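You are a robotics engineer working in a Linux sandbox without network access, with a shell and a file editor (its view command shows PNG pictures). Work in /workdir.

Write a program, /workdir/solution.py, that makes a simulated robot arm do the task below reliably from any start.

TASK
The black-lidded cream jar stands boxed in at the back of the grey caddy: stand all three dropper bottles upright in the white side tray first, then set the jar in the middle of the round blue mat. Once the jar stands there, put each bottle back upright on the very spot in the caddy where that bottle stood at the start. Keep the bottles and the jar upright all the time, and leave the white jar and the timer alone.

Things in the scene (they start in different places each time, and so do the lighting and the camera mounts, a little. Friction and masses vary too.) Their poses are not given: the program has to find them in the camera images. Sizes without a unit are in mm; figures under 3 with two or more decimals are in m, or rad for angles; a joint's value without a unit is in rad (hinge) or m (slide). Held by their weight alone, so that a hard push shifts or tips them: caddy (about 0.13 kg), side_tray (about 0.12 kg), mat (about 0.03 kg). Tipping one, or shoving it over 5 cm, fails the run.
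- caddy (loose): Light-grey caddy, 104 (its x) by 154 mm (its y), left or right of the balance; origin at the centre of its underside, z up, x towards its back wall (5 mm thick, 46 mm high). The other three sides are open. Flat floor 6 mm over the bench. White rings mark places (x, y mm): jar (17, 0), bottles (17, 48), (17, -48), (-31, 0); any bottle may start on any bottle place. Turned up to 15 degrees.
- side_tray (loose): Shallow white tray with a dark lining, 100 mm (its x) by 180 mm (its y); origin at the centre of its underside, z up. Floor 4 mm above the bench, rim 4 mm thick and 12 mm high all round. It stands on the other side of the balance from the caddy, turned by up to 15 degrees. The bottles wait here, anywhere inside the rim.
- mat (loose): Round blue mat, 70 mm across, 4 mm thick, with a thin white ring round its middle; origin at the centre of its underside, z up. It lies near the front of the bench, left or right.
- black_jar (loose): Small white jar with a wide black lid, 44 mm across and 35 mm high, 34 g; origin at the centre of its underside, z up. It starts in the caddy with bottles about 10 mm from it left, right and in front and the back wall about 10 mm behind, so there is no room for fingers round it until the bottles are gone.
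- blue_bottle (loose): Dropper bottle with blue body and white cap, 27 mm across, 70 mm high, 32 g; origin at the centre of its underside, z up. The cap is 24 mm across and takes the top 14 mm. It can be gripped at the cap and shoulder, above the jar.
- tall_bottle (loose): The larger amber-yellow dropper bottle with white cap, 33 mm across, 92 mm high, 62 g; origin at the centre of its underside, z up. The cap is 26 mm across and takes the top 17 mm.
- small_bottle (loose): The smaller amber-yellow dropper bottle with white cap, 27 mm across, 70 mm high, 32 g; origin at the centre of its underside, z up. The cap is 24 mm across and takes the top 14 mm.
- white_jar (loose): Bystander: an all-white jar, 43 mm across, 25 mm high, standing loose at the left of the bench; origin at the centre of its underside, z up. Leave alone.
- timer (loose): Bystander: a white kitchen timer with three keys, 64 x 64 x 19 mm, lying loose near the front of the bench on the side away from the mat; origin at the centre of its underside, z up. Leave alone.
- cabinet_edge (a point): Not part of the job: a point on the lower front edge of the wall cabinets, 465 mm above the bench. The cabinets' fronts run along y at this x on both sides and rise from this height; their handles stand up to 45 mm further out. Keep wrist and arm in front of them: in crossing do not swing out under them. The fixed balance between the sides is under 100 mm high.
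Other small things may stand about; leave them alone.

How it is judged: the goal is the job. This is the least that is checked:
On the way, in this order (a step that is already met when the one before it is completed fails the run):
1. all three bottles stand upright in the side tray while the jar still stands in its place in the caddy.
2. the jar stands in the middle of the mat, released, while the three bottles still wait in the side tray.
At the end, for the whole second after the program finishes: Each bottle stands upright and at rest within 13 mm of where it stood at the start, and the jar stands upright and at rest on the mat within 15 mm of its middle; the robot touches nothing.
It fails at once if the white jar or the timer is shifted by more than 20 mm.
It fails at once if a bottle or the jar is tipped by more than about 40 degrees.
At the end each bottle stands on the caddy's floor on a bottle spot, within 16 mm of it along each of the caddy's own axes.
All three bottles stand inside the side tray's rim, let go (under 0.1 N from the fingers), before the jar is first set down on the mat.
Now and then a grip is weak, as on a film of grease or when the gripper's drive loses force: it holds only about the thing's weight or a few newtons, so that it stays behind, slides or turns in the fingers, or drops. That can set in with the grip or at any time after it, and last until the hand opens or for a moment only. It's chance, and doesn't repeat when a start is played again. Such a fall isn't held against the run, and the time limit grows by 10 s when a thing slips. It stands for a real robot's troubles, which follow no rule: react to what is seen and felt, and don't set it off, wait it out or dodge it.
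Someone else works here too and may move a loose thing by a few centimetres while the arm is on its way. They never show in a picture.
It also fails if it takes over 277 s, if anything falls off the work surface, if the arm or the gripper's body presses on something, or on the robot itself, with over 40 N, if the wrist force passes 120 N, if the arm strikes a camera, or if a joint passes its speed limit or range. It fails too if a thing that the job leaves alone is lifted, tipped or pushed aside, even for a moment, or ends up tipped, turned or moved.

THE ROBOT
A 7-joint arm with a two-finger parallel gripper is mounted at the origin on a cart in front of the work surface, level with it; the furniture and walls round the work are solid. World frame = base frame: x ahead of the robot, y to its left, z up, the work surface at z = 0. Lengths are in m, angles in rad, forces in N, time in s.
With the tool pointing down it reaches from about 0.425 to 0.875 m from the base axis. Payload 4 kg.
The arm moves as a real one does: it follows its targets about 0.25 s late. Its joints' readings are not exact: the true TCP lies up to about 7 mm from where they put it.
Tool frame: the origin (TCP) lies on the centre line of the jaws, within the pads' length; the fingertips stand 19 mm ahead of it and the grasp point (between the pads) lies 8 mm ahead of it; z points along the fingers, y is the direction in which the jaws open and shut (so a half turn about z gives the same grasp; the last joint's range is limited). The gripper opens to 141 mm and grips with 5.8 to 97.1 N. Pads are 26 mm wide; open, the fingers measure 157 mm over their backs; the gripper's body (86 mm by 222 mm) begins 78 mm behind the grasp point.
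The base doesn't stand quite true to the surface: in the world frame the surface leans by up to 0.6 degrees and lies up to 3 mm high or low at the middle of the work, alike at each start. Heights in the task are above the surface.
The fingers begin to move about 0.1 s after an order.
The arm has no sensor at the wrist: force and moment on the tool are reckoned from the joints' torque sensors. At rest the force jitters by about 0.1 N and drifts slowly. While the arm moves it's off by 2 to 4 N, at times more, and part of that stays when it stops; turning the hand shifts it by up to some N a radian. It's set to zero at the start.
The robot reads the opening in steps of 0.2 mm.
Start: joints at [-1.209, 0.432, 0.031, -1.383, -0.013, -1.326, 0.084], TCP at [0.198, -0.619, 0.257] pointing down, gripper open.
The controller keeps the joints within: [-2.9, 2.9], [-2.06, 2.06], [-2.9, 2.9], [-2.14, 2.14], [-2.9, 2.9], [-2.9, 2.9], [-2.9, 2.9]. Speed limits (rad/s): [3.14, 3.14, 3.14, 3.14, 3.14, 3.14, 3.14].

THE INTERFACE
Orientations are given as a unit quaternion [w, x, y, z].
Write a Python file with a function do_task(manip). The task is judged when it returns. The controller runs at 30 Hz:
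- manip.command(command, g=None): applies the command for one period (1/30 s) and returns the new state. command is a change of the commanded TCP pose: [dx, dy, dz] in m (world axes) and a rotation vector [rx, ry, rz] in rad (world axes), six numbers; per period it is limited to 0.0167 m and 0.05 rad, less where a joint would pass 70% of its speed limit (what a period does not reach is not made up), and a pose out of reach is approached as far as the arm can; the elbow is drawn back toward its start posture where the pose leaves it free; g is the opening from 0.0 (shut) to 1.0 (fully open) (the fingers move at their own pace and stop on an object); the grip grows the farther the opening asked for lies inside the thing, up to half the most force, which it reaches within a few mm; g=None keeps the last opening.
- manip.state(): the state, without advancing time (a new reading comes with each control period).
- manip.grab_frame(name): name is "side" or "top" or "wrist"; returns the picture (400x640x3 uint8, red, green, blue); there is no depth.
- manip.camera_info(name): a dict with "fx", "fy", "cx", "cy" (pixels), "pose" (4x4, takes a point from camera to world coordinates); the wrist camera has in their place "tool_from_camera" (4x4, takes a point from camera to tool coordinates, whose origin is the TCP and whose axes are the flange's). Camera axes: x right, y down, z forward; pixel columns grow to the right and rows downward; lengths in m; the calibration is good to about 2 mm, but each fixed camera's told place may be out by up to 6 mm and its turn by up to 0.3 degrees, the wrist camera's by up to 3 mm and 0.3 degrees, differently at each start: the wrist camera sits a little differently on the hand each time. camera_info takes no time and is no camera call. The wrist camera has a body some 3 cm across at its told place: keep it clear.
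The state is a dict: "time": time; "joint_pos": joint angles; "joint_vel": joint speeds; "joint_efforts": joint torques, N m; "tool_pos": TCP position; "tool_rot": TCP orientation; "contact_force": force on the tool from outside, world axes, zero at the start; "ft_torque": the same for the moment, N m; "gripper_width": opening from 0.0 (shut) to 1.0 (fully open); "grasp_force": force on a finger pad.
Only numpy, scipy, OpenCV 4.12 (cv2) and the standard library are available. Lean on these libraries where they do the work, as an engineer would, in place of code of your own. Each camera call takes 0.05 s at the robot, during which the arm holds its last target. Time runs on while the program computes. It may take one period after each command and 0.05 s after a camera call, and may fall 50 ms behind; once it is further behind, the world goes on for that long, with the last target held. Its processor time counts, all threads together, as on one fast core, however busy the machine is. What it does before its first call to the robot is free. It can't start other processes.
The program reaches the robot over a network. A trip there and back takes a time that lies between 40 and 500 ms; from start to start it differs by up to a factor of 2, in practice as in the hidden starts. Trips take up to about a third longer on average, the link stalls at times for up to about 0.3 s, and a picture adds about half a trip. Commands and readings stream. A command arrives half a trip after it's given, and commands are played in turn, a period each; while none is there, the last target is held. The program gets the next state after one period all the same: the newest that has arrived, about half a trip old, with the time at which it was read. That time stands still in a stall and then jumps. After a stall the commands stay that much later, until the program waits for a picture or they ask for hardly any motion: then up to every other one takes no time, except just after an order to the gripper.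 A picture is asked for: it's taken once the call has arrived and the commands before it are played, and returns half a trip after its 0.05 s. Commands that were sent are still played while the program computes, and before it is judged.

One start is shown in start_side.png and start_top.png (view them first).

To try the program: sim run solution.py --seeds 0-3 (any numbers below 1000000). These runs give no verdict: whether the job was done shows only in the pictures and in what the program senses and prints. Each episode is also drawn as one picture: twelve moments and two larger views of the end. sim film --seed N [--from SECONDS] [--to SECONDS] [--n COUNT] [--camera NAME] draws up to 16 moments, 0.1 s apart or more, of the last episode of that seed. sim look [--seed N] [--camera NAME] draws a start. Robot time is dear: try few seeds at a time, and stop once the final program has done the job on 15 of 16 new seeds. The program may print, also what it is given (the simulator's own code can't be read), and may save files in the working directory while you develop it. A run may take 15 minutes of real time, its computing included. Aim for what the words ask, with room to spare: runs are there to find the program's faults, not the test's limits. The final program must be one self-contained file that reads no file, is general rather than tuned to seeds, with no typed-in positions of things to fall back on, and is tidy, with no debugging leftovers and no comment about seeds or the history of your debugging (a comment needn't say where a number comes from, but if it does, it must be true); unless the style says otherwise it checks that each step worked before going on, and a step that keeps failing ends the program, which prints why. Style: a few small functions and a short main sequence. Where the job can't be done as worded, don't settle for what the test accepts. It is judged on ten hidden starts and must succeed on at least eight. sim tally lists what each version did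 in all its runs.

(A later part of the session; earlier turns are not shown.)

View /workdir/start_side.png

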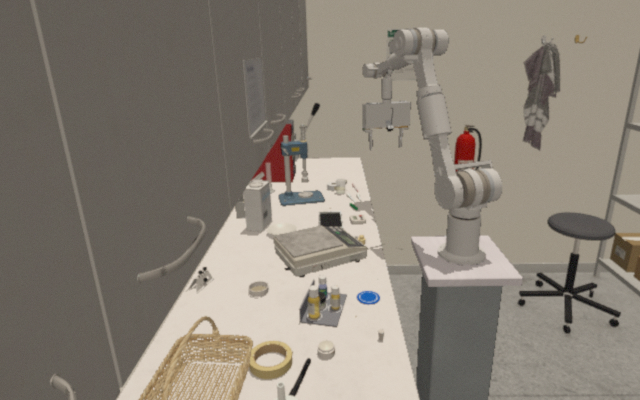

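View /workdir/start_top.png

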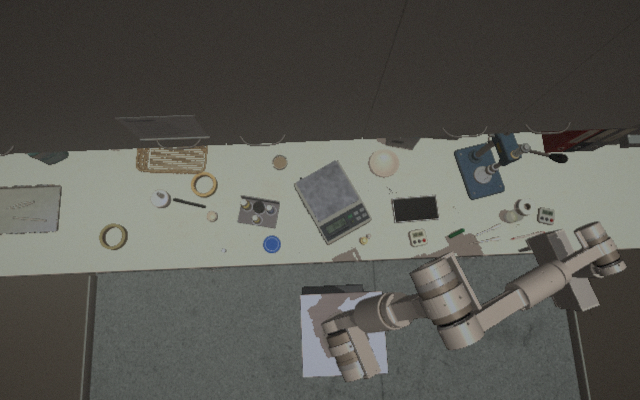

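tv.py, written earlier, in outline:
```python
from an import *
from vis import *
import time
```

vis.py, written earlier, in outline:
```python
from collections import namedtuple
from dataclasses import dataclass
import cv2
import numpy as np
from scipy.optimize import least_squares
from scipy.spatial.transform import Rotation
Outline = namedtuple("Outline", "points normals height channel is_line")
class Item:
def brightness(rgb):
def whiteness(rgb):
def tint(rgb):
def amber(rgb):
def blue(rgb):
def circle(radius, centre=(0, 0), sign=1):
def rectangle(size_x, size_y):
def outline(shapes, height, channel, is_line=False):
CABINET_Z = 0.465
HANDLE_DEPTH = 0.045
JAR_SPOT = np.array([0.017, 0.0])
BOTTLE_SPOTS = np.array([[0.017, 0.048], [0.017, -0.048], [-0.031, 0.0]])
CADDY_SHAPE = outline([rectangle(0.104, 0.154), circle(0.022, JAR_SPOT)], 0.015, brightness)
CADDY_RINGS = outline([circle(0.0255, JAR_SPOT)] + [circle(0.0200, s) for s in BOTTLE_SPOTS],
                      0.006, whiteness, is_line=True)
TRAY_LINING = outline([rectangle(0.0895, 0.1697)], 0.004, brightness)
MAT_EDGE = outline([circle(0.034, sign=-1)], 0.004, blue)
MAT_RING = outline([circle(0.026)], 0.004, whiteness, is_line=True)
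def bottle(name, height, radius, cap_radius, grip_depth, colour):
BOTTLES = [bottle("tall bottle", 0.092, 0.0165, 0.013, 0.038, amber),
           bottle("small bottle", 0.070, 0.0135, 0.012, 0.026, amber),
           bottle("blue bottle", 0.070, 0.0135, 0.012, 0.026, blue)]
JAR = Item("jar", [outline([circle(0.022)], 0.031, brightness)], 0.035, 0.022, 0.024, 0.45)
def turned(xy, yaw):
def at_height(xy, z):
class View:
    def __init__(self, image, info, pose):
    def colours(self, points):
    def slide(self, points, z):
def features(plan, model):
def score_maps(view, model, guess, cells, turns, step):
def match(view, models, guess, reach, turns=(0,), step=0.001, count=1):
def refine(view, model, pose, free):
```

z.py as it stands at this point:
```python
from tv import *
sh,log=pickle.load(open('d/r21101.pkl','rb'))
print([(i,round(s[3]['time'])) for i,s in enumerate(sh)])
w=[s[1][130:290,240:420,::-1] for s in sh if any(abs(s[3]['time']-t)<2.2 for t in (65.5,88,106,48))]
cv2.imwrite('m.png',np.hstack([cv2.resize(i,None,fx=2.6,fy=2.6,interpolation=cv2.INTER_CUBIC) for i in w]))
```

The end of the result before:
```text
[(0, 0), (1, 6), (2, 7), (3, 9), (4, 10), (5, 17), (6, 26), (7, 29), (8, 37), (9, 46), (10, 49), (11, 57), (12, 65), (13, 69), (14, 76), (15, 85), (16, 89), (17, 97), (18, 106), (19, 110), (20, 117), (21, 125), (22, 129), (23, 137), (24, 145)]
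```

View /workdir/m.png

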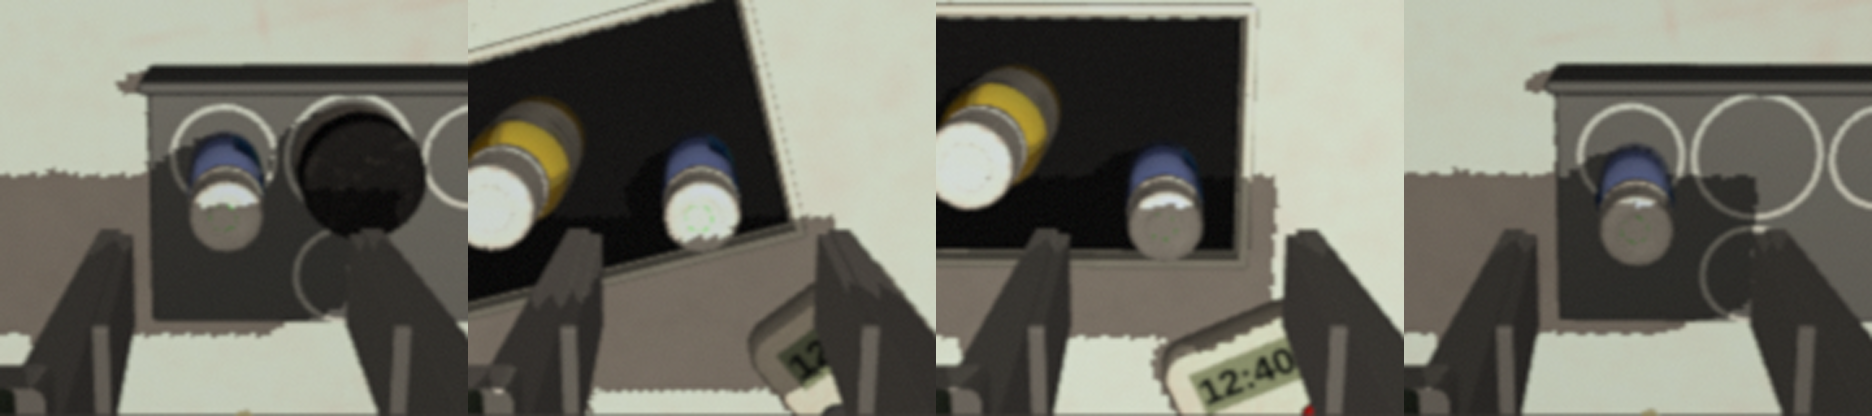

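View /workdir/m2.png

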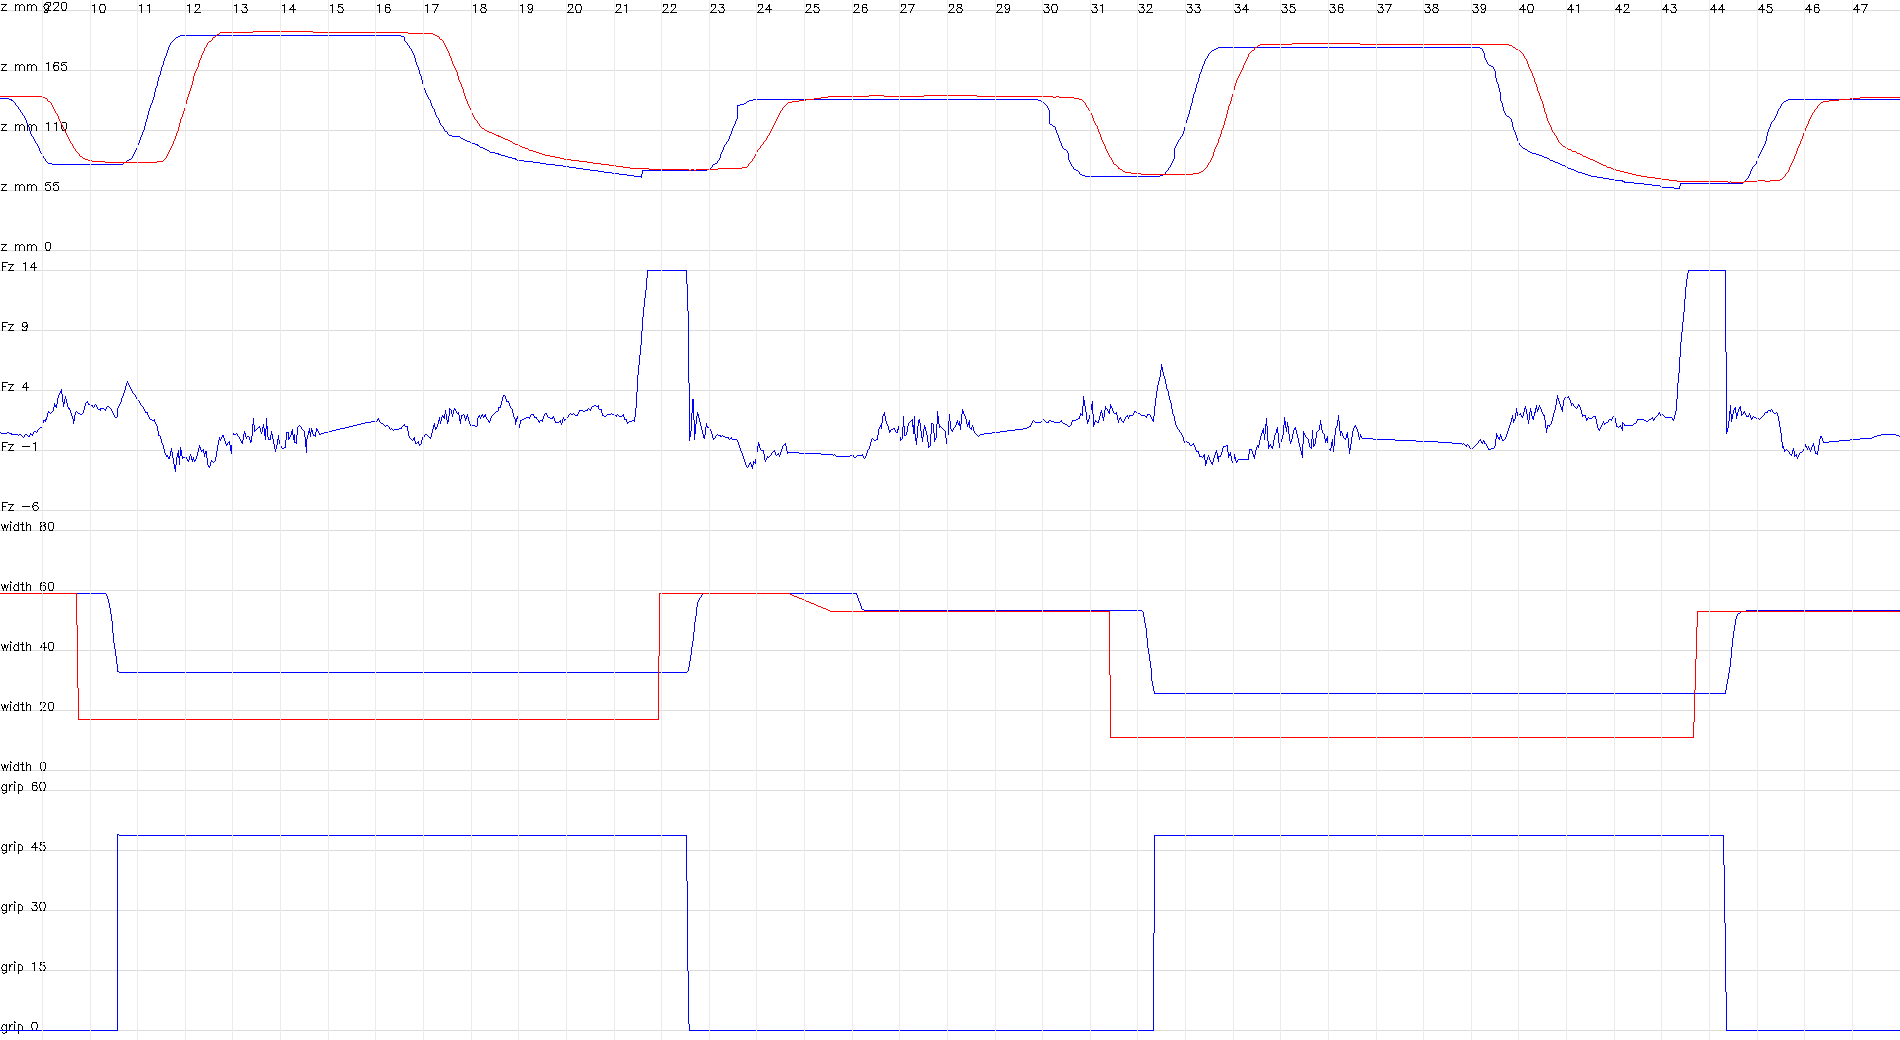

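```bash
cd /workdir; cat > z.py <<'E'
from tv import *
import glob
from vis import *
# blue bottle: spread of fixes for different lower-border heights
cases=[]
for f,slot,home in (('r21101',(-11,-56),None),('r21845',(-10,-56),None),('r21440',(-12,-56),None),('r19532',(-11,-56),None)):
    sh,log=pickle.load(open('d/%s.pkl'%f,'rb'))
    W=[mk(*s) for s in sh]
    top=W[0]
    hs=[(m,match(top,[mm],np.array([.45,0,0,0]),(.15,.45),turns[::2],.003)[0][1]) for m,mm in((CADDY_RINGS,CADDY_SHAPE),(TRAY_LINING,TRAY_LINING))]
    for w,s in zip(W[1:],sh[1:]):
        if s[3]['grasp_force']>1 or w.origin[0]<.47: continue
        m,p=min(hs,key=lambda h:abs(h[1][1]-w.origin[1]))
        q,p=refine(w,m,match(w,[m],p-[0,0,.005,0],.06,turns)[0][1],4); p[2]+=m.height
        cases.append((f,m is CADDY_RINGS,w,p))
pickle.dump(cases,open('d/cases.pkl','wb'))
for f,c,w,p in cases:
    o=[]
    for low in (.54,.3,.15,.05):
        ms=BOTTLES[2].outlines[:2]+[outline([circle(.0135,sign=-1)],low*.07,blue)]
        r=match(w,ms,p,(.06,.09),count=2);o.append('%.2f/%.2f %-10s'%(r[0][0],r[1][0],(turned(r[0][1][:2]-p[:2],-p[3])*1e3).round().astype(int)))
    if float(o[0][:4])>.1: print(f,'caddy' if c else 'tray ',*o)
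E
python3 z.py
```

```text
r21101 caddy 0.26/0.08 [17 48]    0.34/0.08 [16 48]    0.34/0.08 [16 49]    0.31/0.08 [16 49]   
r21101 caddy 0.26/0.08 [17 48]    0.33/0.08 [16 48]    0.33/0.08 [16 49]    0.31/0.08 [16 49]   
r21101 caddy 0.26/0.08 [17 48]    0.33/0.08 [16 48]    0.33/0.08 [16 48]    0.31/0.08 [16 49]   
r21101 caddy 0.27/0.08 [17 48]    0.33/0.08 [16 48]    0.33/0.08 [16 49]    0.32/0.08 [16 49]   
r21101 caddy 0.26/0.08 [16 48]    0.27/0.08 [16 48]    0.32/0.08 [16 48]    0.33/0.08 [16 49]   
r21101 caddy 0.21/0.08 [17 49]    0.37/0.08 [17 49]    0.36/0.08 [16 49]    0.33/0.08 [16 49]   
r21101 tray  0.22/0.06 [-11 -57]  0.40/0.06 [-12 -57]  0.41/0.06 [-12 -57]  0.39/0.06 [-13 -57] 
r21101 tray  0.22/0.06 [ -7 -56]  0.38/0.09 [-12 -57]  0.40/0.06 [-12 -57]  0.38/0.06 [-13 -57] 
r21101 caddy 0.28/0.07 [12 48]    0.36/0.07 [12 48]    0.35/0.07 [11 48]    0.31/0.07 [11 49]   
r21101 caddy 0.24/0.08 [11 48]    0.30/0.07 [12 47]    0.34/0.07 [11 48]    0.33/0.07 [11 48]   
r21101 caddy 0.27/0.08 [12 47]    0.34/0.08 [11 47]    0.34/0.08 [11 48]    0.32/0.08 [11 48]   
r21845 caddy 0.26/0.07 [ 19 -47]  0.34/0.07 [ 18 -48]  0.35/0.07 [ 18 -48]  0.33/0.07 [ 18 -48] 
r21845 caddy 0.24/0.08 [ 19 -48]  0.31/0.08 [ 19 -48]  0.33/0.08 [ 18 -49]  0.33/0.08 [ 18 -49] 
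r21845 caddy 0.20/0.08 [ 17 -49]  0.22/0.08 [ 17 -48]  0.32/0.08 [ 17 -48]  0.32/0.08 [ 17 -49] 
r21845 caddy 0.24/0.06 [ 19 -49]  0.33/0.06 [ 19 -49]  0.35/0.06 [ 18 -49]  0.33/0.06 [ 18 -49] 
r21845 tray  0.25/0.10 [-10 -56]  0.36/0.10 [-10 -56]  0.37/0.10 [-11 -57]  0.35/0.10 [-12 -57] 
r21845 tray  0.26/0.15 [-10 -56]  0.36/0.11 [-10 -56]  0.37/0.10 [-11 -57]  0.35/0.12 [-12 -57] 
r21845 caddy 0.25/0.06 [ 17 -47]  0.34/0.06 [ 17 -47]  0.36/0.06 [ 17 -47]  0.33/0.06 [ 17 -47] 
r21845 caddy 0.21/0.08 [ 16 -47]  0.23/0.08 [ 16 -46]  0.32/0.08 [ 16 -47]  0.32/0.08 [ 16 -47] 
r21845 tray  0.15/0.10 [-55  10]  0.14/0.10 [-54  11]  0.10/0.10 [-61   4]  0.14/0.10 [-55  10] 
r21845 caddy 0.23/0.07 [ 17 -47]  0.32/0.07 [ 17 -47]  0.34/0.07 [ 17 -47]  0.34/0.07 [ 17 -48] 
r21440 caddy 0.27/0.07 [18 47]    0.27/0.07 [18 47]    0.31/0.07 [18 47]    0.29/0.07 [18 47]   
r21440 caddy 0.28/0.08 [19 47]    0.29/0.08 [18 48]    0.30/0.08 [18 49]    0.30/0.08 [18 49]   
r21440 caddy 0.29/0.09 [17 48]    0.25/0.09 [17 48]    0.33/0.09 [17 48]    0.35/0.09 [18 49]   
r21440 caddy 0.24/0.08 [18 49]    0.34/0.08 [19 49]    0.36/0.08 [18 49]    0.34/0.08 [18 49]   
r21440 tray  0.24/0.09 [-11 -56]  0.32/0.10 [-11 -55]  0.35/0.07 [-11 -56]  0.35/0.08 [-11 -56] 
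r21440 tray  0.24/0.09 [-11 -56]  0.32/0.10 [-11 -55]  0.35/0.08 [-11 -56]  0.35/0.08 [-11 -56] 
r21440 caddy 0.22/0.07 [21 47]    0.35/0.07 [21 47]    0.35/0.07 [21 46]    0.33/0.07 [20 46]   
r21440 caddy 0.28/0.08 [20 45]    0.26/0.10 [20 45]    0.33/0.08 [20 45]    0.35/0.08 [19 46]   
r21440 caddy 0.28/0.08 [20 45]    0.30/0.08 [20 46]    0.29/0.08 [20 46]    0.27/0.08 [19 46]   
r19532 caddy 0.28/0.08 [20 49]    0.28/0.08 [20 49]    0.33/0.08 [20 49]    0.34/0.08 [19 50]   
r19532 caddy 0.27/0.08 [20 49]    0.28/0.08 [20 49]    0.33/0.08 [20 49]    0.33/0.08 [20 50]   
r19532 caddy 0.27/0.08 [19 50]    0.30/0.08 [19 50]    0.32/0.08 [19 50]    0.34/0.08 [19 50]   
r19532 caddy 0.29/0.08 [20 49]    0.31/0.08 [19 50]    0.32/0.08 [19 50]    0.33/0.08 [19 50]   
r19532 caddy 0.26/0.09 [19 49]    0.23/0.09 [19 49]    0.32/0.09 [19 49]    0.36/0.09 [19 50]   
r19532 caddy 0.26/0.08 [20 50]    0.37/0.08 [20 50]    0.37/0.08 [20 51]    0.35/0.08 [19 51]   
r19532 tray  0.23/0.08 [-11 -56]  0.36/0.09 [-13 -55]  0.39/0.07 [-13 -55]  0.39/0.08 [-14 -55] 
r19532 tray  0.21/0.10 [-12 -56]  0.34/0.11 [-13 -55]  0.40/0.09 [-13 -55]  0.40/0.09 [-14 -55] 
r19532 tray  0.22/0.09 [-11 -55]  0.35/0.11 [-13 -55]  0.40/0.08 [-13 -55]  0.40/0.08 [-14 -55] 
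r19532 caddy 0.23/0.08 [20 50]    0.35/0.08 [20 50]    0.36/0.08 [20 50]    0.34/0.08 [19 50]   
r19532 caddy 0.26/0.08 [19 49]    0.23/0.08 [19 49]    0.32/0.08 [19 49]    0.35/0.08 [19 49]   
r19532 caddy 0.29/0.07 [20 49]    0.30/0.07 [19 50]    0.31/0.07 [20 49]    0.32/0.07 [19 50]
```

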